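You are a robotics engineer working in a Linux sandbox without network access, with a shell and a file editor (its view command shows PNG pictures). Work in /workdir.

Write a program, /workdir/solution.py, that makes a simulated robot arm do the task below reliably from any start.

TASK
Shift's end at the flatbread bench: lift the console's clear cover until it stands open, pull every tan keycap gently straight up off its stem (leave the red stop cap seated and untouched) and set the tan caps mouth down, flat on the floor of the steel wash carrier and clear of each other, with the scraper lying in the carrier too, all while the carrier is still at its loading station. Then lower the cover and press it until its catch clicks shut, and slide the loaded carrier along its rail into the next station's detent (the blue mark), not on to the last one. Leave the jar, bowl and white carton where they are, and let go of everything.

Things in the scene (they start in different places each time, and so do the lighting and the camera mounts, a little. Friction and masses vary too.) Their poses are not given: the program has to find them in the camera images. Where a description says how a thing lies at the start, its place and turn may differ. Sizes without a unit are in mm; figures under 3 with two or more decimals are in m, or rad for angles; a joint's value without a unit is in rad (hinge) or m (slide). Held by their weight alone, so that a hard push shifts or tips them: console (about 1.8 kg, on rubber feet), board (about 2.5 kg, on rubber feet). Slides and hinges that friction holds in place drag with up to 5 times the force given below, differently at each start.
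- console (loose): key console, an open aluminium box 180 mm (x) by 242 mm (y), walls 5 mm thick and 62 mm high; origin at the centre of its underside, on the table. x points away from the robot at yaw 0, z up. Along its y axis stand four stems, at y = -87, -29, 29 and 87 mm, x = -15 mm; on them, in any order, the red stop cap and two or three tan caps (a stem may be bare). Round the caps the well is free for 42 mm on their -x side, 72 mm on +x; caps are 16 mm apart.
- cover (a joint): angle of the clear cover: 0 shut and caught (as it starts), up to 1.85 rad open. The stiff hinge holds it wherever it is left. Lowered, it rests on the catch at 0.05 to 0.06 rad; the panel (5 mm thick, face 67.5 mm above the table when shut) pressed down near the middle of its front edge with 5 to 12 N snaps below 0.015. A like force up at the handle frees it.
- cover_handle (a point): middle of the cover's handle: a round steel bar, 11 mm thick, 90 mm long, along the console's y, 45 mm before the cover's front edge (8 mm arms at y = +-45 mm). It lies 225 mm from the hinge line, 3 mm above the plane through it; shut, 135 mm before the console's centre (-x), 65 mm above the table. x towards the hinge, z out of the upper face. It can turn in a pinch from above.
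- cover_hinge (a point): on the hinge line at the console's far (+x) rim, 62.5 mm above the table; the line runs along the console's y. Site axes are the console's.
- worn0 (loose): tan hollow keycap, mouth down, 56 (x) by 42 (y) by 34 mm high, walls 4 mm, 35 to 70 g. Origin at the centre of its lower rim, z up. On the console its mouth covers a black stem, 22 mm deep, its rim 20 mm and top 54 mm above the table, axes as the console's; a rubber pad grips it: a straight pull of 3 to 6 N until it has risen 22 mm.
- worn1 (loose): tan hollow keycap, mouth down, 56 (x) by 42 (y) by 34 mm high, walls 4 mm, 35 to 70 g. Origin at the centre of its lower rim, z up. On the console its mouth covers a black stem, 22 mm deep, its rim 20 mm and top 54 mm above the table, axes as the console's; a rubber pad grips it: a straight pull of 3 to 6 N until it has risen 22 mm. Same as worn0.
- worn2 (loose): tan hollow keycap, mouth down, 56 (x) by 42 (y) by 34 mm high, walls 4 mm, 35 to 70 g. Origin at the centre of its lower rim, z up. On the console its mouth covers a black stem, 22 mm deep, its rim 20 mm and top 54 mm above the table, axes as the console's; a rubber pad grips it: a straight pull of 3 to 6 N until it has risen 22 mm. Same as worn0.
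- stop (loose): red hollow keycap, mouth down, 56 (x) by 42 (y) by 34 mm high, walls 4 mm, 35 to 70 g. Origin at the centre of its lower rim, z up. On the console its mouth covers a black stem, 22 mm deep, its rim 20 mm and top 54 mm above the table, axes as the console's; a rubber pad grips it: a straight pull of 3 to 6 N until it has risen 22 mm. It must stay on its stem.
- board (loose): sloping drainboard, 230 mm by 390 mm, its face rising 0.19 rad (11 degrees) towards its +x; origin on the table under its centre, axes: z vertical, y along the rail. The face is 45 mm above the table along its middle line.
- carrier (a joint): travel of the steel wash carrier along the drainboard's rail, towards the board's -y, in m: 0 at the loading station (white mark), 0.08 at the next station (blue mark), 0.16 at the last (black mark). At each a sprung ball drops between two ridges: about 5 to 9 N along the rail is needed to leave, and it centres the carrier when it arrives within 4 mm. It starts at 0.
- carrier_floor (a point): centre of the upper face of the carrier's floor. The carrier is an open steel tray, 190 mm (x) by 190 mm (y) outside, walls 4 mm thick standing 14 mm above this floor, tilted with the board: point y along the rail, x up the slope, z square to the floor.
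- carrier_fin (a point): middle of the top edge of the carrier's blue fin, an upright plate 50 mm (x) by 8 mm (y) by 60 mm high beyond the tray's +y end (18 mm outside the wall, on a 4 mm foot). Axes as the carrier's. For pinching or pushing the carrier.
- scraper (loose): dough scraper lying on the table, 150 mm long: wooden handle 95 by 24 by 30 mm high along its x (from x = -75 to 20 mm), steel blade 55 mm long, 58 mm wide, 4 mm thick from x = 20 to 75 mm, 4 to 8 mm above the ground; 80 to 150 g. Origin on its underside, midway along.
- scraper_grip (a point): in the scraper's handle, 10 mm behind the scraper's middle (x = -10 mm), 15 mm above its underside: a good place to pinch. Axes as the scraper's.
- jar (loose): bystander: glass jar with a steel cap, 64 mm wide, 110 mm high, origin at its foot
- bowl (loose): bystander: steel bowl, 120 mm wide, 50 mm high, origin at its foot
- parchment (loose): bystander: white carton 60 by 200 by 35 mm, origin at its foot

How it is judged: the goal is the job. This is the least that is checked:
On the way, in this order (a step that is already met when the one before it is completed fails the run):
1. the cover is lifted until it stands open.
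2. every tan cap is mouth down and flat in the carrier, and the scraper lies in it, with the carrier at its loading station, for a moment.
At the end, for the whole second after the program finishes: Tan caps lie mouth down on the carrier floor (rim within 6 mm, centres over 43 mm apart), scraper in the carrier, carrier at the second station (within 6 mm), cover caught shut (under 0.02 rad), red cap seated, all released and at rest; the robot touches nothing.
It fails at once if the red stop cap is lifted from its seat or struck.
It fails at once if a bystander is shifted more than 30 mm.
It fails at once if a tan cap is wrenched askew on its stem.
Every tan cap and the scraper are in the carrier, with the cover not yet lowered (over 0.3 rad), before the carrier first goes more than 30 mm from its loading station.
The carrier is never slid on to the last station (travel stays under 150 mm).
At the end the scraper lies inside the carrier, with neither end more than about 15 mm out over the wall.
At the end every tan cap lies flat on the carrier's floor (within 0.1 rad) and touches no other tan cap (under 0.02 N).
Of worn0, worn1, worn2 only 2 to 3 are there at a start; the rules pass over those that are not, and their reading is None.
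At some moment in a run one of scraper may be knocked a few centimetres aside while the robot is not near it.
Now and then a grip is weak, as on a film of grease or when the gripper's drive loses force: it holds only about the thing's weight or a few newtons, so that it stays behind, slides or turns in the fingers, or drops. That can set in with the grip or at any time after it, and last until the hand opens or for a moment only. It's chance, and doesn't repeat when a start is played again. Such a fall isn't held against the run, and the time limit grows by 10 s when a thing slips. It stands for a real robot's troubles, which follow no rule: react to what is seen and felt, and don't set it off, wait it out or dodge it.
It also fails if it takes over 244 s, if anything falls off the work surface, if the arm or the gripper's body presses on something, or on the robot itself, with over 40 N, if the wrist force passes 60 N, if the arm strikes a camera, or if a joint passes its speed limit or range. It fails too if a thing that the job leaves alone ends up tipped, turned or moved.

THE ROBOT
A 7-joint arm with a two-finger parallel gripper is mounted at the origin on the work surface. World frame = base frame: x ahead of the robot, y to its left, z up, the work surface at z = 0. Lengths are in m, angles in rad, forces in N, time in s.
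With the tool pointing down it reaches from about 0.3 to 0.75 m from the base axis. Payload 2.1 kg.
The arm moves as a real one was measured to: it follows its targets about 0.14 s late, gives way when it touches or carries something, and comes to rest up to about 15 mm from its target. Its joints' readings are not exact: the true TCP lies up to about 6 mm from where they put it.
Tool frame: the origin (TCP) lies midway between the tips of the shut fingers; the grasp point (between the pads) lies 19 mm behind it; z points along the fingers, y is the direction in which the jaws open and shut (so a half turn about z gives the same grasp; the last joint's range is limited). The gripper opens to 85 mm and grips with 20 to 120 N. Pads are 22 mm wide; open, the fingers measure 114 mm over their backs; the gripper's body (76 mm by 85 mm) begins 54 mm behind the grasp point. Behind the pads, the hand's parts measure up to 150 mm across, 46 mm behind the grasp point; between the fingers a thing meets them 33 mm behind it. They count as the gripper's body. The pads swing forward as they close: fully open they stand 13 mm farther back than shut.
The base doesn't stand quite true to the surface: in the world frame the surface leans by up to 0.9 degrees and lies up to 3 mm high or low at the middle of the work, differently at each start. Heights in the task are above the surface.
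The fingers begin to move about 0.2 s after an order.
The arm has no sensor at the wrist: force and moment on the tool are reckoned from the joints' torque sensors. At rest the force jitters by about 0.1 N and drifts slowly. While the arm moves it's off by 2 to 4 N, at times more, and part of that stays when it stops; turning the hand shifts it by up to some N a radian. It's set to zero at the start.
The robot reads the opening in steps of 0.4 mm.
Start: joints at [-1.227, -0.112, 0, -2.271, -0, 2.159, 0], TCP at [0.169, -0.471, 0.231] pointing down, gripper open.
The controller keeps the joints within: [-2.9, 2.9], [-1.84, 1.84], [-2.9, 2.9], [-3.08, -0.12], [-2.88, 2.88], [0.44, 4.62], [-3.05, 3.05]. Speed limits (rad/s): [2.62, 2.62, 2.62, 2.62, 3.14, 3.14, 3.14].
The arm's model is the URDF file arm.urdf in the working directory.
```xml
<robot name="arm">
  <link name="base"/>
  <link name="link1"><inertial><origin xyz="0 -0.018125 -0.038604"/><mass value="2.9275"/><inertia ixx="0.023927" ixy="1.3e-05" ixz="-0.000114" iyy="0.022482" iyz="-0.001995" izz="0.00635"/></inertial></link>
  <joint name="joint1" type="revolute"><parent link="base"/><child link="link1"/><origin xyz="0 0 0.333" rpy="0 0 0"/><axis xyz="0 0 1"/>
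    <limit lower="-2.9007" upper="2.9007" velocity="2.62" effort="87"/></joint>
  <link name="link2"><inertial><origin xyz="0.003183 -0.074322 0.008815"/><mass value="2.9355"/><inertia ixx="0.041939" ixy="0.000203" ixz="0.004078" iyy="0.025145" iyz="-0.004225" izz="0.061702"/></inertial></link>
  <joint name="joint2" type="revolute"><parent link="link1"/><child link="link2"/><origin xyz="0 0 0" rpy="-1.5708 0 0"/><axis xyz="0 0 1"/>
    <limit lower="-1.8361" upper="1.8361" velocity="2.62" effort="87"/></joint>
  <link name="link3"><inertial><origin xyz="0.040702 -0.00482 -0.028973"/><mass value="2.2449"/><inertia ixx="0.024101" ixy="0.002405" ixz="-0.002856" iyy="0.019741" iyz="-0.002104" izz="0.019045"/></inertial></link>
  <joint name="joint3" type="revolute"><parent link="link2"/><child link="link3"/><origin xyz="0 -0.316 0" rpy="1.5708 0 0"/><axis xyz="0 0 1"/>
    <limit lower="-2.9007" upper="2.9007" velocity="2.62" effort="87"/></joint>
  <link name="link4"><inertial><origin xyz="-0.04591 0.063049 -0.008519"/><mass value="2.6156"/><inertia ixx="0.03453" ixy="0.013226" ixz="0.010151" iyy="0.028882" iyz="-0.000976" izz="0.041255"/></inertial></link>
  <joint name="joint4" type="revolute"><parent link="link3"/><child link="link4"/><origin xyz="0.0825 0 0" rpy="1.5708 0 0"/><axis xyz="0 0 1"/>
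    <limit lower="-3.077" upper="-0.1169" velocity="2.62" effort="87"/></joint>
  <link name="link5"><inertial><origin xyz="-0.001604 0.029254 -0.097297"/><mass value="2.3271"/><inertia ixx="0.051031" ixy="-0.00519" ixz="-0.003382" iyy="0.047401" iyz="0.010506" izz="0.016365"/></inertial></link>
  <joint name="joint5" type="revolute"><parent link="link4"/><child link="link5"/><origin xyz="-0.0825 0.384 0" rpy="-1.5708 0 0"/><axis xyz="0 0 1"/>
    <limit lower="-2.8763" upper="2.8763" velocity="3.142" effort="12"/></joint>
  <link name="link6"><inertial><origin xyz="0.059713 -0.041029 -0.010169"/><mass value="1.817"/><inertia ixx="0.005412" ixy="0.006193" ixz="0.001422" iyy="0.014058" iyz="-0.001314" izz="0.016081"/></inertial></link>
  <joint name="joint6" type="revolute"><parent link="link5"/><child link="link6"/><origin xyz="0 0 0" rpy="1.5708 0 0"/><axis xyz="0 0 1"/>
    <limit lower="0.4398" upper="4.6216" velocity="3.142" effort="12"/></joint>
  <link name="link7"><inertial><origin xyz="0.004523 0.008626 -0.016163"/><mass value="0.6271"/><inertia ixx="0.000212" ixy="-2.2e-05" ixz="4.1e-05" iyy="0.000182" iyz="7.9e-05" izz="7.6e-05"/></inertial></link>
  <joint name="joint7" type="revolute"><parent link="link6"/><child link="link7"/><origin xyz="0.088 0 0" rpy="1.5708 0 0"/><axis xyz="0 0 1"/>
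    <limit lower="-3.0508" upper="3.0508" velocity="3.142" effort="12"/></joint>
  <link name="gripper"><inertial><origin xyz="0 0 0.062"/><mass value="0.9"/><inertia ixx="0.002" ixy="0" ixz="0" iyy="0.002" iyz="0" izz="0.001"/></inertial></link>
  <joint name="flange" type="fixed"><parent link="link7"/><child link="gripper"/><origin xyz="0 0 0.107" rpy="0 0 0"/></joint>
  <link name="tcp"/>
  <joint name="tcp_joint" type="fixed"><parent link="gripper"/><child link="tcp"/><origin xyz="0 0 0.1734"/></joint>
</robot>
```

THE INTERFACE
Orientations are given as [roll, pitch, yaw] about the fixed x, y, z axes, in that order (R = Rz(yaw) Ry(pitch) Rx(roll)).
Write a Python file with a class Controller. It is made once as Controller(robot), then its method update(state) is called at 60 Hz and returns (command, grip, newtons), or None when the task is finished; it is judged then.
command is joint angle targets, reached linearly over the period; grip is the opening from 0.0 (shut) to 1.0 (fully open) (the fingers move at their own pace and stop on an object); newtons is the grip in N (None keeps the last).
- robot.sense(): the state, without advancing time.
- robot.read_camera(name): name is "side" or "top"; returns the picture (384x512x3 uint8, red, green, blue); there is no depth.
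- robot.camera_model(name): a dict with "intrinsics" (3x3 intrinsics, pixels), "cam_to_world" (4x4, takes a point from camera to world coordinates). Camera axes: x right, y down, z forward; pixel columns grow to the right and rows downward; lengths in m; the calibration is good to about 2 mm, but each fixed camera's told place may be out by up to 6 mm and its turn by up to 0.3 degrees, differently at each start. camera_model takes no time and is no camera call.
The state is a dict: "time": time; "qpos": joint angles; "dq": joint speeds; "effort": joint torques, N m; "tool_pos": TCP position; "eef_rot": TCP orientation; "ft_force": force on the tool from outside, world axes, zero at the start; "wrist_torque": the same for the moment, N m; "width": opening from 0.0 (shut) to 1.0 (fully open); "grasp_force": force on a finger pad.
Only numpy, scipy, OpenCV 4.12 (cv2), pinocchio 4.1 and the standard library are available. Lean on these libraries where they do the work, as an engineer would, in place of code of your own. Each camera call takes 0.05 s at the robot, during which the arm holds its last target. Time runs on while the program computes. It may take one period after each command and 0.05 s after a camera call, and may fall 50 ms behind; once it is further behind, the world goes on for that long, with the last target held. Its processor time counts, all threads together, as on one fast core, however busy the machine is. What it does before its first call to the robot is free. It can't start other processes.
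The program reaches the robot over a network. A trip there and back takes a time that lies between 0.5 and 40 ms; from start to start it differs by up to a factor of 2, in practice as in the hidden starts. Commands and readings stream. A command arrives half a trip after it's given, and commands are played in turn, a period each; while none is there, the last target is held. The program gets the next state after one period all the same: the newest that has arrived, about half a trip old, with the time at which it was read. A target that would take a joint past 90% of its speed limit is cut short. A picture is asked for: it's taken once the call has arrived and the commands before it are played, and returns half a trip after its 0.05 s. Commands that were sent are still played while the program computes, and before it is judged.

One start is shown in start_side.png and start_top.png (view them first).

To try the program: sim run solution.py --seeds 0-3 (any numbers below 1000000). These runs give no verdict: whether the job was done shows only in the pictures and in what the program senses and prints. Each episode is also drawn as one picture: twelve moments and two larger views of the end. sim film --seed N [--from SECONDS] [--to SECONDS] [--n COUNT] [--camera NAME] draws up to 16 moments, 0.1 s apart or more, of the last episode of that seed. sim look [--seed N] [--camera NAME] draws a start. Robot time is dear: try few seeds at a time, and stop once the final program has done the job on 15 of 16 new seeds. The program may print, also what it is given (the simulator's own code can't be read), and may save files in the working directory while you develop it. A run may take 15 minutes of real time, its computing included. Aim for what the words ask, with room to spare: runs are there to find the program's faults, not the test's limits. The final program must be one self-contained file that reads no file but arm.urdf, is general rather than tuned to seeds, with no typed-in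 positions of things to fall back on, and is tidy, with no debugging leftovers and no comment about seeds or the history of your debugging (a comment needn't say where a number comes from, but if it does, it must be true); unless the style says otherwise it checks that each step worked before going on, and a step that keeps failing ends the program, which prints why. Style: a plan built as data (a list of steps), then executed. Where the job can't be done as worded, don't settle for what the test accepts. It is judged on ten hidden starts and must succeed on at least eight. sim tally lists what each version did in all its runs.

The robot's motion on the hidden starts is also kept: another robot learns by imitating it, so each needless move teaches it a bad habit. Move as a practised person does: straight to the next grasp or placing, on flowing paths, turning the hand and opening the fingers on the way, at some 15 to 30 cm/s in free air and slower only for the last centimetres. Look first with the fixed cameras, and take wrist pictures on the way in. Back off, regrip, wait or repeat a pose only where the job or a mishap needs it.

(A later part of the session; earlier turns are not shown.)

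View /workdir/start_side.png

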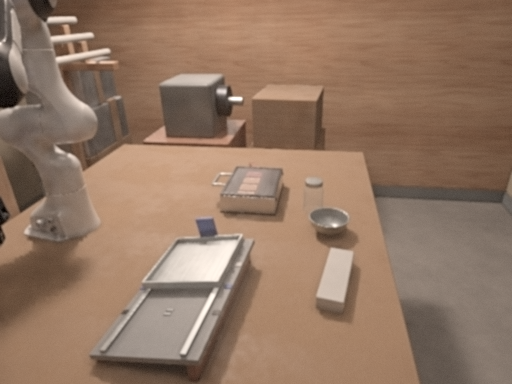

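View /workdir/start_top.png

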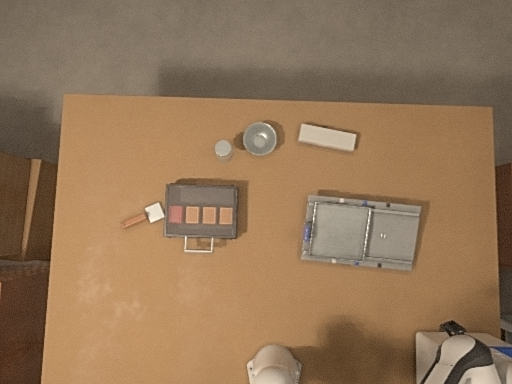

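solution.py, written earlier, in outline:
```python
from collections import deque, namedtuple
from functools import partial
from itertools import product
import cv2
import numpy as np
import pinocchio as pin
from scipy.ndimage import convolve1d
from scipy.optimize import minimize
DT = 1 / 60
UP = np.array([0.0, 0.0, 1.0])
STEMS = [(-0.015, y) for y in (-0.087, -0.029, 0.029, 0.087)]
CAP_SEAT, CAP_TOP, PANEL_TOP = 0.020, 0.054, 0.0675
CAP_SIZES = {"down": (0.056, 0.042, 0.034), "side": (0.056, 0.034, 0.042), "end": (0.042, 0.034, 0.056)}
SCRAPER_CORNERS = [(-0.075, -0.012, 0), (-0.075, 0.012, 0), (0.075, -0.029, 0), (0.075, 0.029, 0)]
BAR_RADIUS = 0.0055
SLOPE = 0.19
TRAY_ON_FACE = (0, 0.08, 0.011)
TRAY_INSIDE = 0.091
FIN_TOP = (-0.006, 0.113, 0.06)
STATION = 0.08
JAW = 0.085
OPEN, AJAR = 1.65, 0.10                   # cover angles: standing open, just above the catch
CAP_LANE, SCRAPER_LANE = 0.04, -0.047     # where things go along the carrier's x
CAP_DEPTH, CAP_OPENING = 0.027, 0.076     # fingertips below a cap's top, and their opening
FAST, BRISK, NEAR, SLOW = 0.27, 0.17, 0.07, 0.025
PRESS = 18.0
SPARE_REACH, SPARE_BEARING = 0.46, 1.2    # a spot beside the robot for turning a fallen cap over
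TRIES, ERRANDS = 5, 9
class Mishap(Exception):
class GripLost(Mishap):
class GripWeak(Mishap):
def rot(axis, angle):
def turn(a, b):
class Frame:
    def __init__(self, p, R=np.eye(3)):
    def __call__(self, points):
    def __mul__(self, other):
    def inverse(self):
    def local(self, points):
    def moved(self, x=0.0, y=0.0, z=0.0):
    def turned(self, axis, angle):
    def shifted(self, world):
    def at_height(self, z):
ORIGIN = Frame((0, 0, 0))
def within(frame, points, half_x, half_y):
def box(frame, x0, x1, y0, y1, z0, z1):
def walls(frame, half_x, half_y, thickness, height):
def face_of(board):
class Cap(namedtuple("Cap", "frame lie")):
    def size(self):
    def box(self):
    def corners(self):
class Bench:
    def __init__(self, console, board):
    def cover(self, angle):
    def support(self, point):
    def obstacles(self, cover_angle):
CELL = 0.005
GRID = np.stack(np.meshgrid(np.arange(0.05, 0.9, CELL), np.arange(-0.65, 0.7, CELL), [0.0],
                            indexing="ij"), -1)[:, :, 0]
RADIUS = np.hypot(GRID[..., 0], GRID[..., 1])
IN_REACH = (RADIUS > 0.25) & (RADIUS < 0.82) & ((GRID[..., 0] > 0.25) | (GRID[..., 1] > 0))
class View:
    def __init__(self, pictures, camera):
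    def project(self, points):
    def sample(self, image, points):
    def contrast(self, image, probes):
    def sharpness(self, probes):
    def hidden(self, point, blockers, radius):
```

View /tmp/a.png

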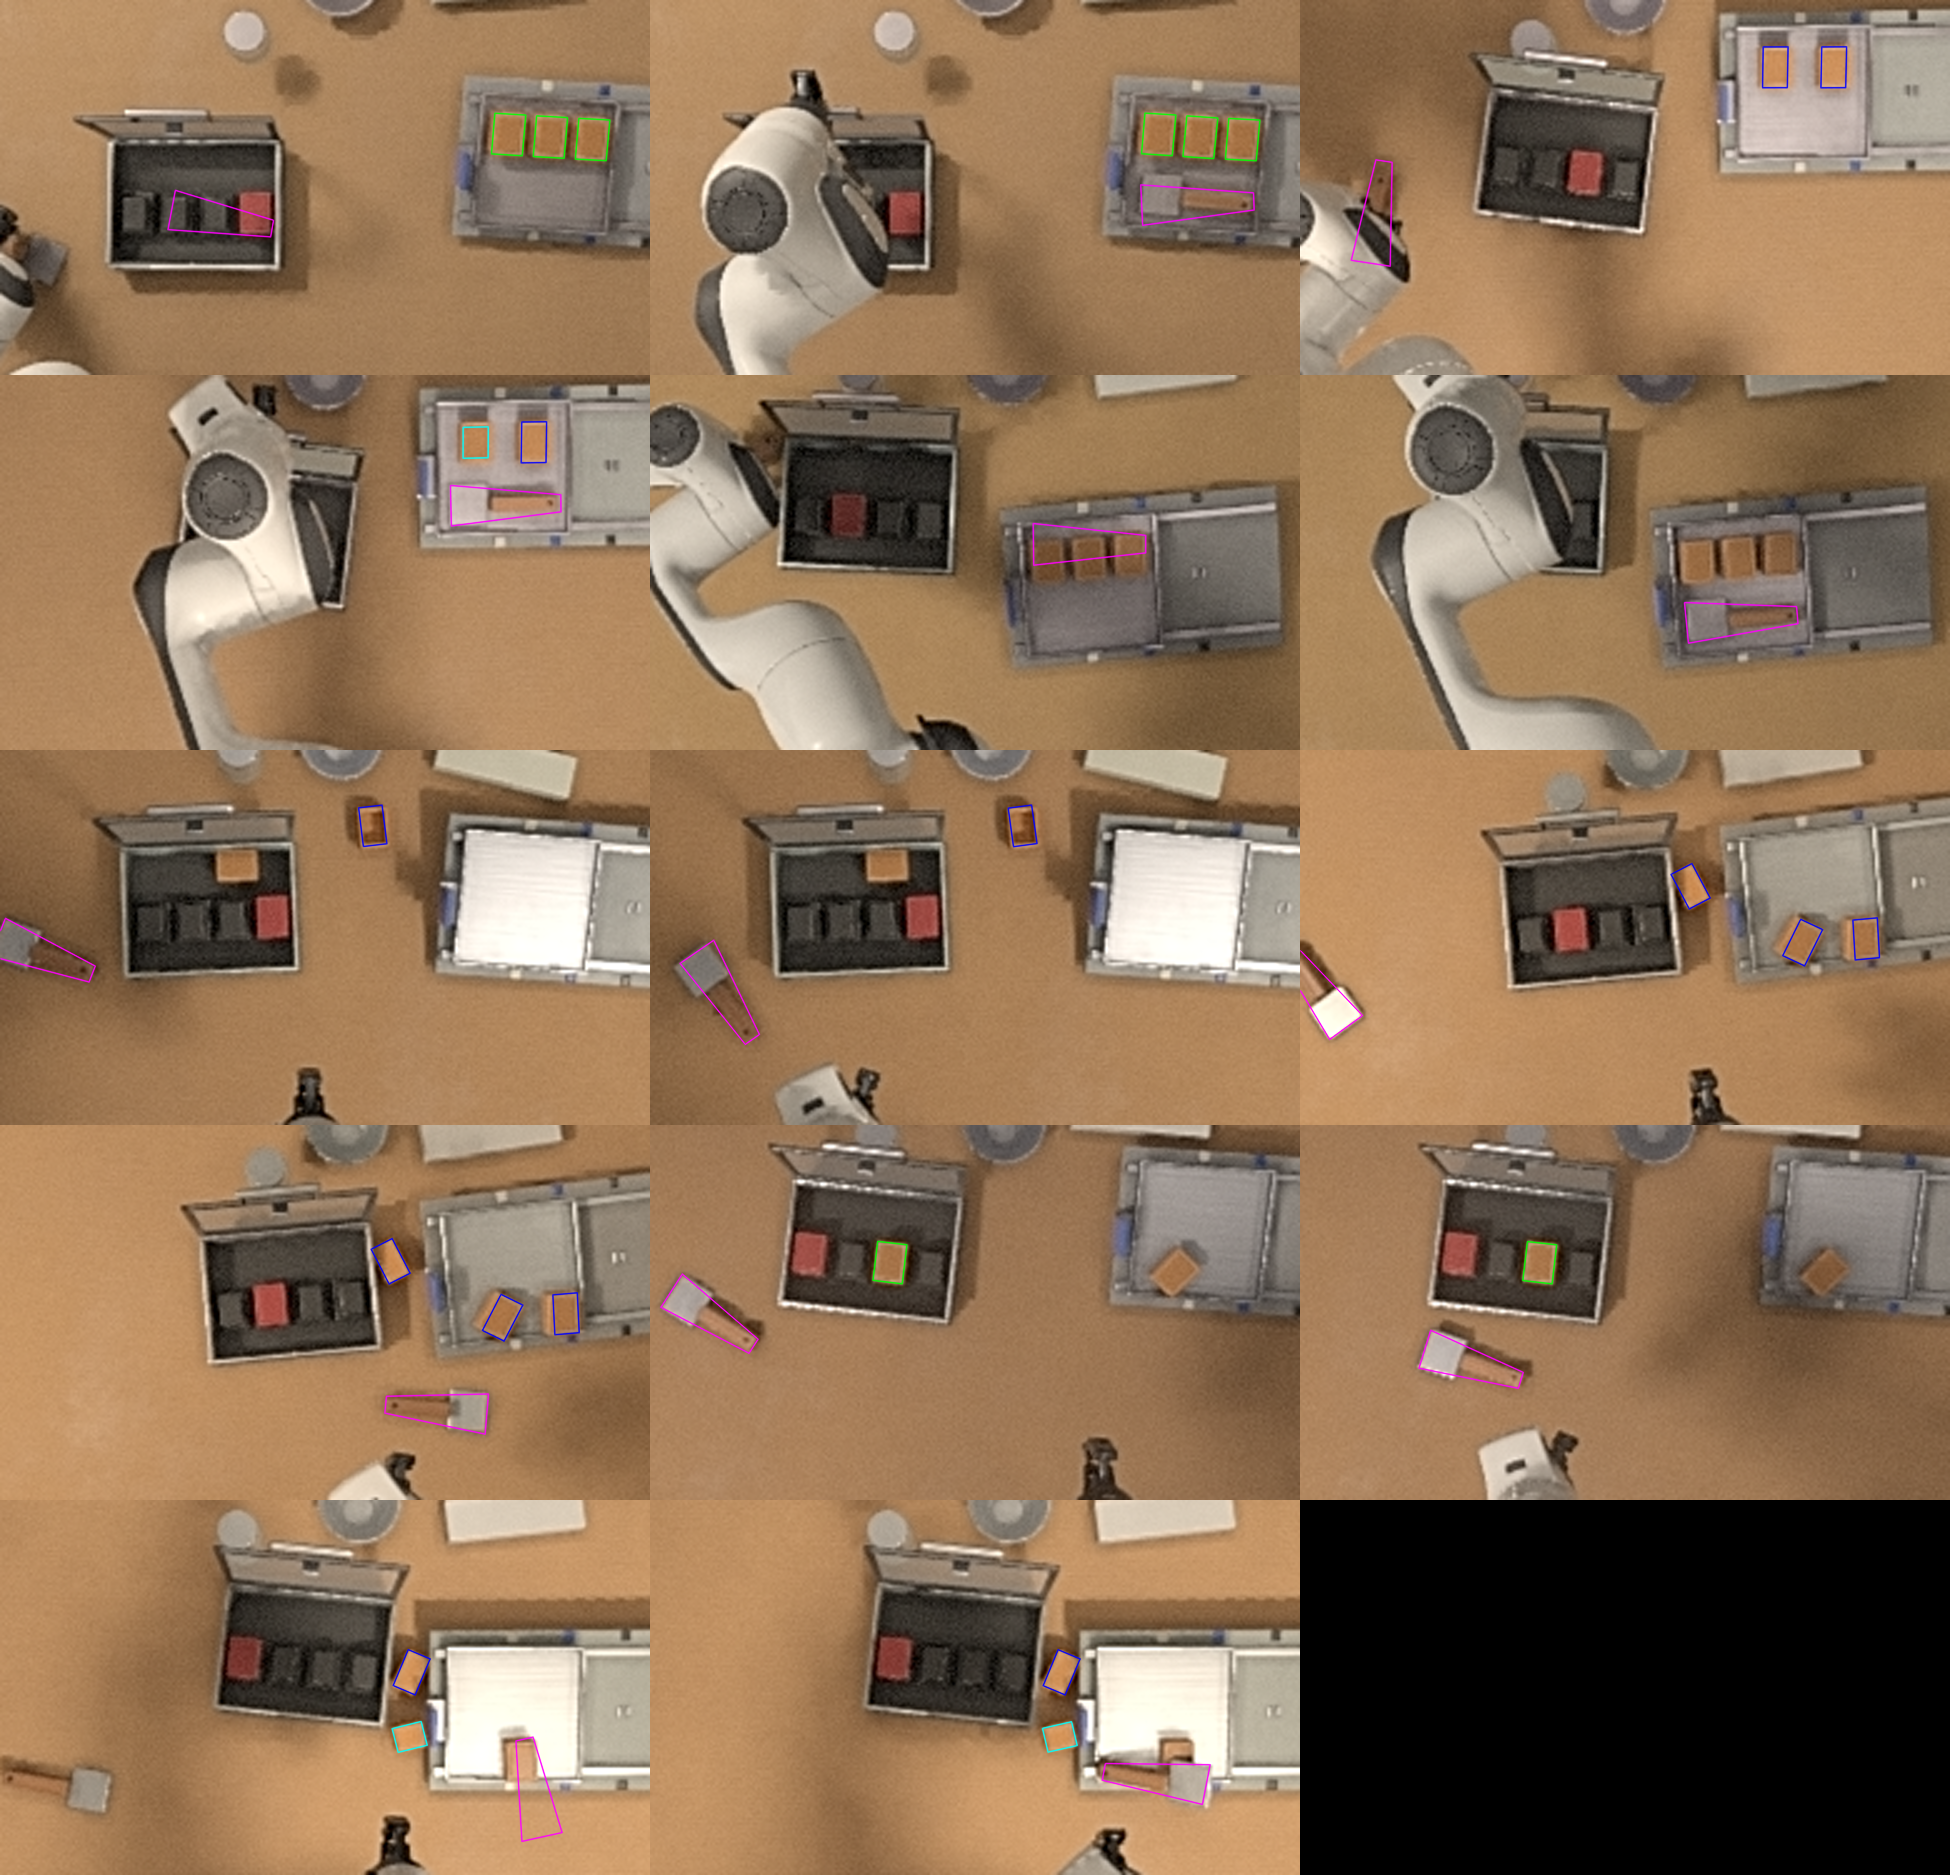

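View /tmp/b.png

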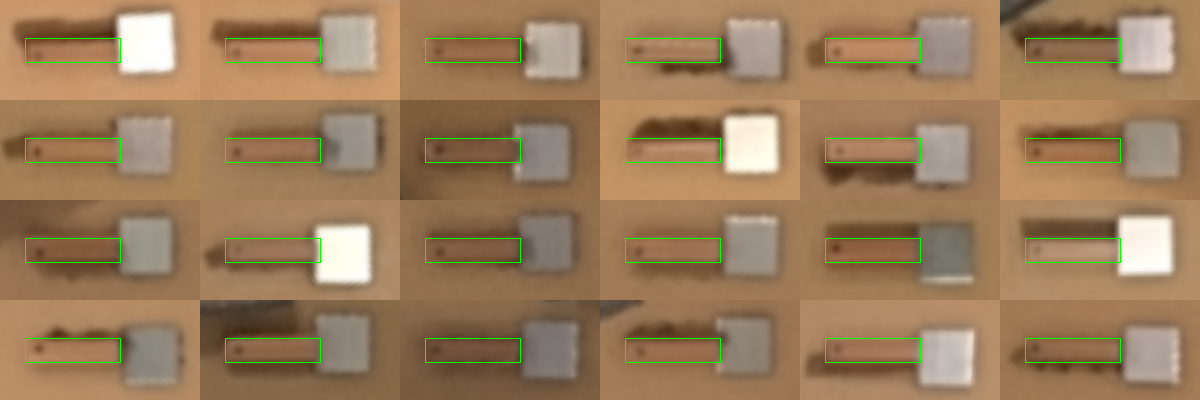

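```bash
cd /workdir; cat > dev/f3.py <<'E'
import sys;sys.path.insert(0,'.')
from solution import *;import pickle
rows=[]
for s,tag,k in ((8,'drop',-1),(9,'drop',-1),(10,'drop',-1),(11,'drop',-3),(5,'handle',-1),(4,'handle',-1)):
    d=pickle.load(open(f'data/r{s}.pkl','rb'))
    P=[p['im'] for p in d['pics'] if p['tag'].startswith(tag) and p['cam']=='top']
    v=View([P[k]],d['cams']['top'])
    r,g,b=cv2.split(cv2.GaussianBlur(v.rgb,(0,0),.8)+4)
    w=np.log(r/b);w0=np.median(w[120:330,100:450])
    K=cv2.getStructuringElement(cv2.MORPH_ELLIPSE,(5,5))
    f=lambda a,lo,hi:cv2.applyColorMap(np.clip((a-lo)/(hi-lo)*255,0,255).astype(np.uint8),cv2.COLORMAP_TURBO)
    c=np.s_[140:275,135:375]
    rows.append(cv2.resize(np.hstack([f(cv2.erode(w,K)-w0,-.1,.5)[c],f(cv2.erode(r-np.exp(w0)*b,K),-10,50)[c],f((r-g)/np.maximum(g-b,5),.6,1.8)[c]]),None,fx=2.4,fy=2,interpolation=cv2.INTER_NEAREST))
rows.append(np.hstack([f(np.tile(np.linspace(0,1,rows[0].shape[1]),(20,1)),0,1)]))
cv2.imwrite('/tmp/a.png',np.vstack(rows))
E
python3 dev/f3.py
```

View /tmp/a.png

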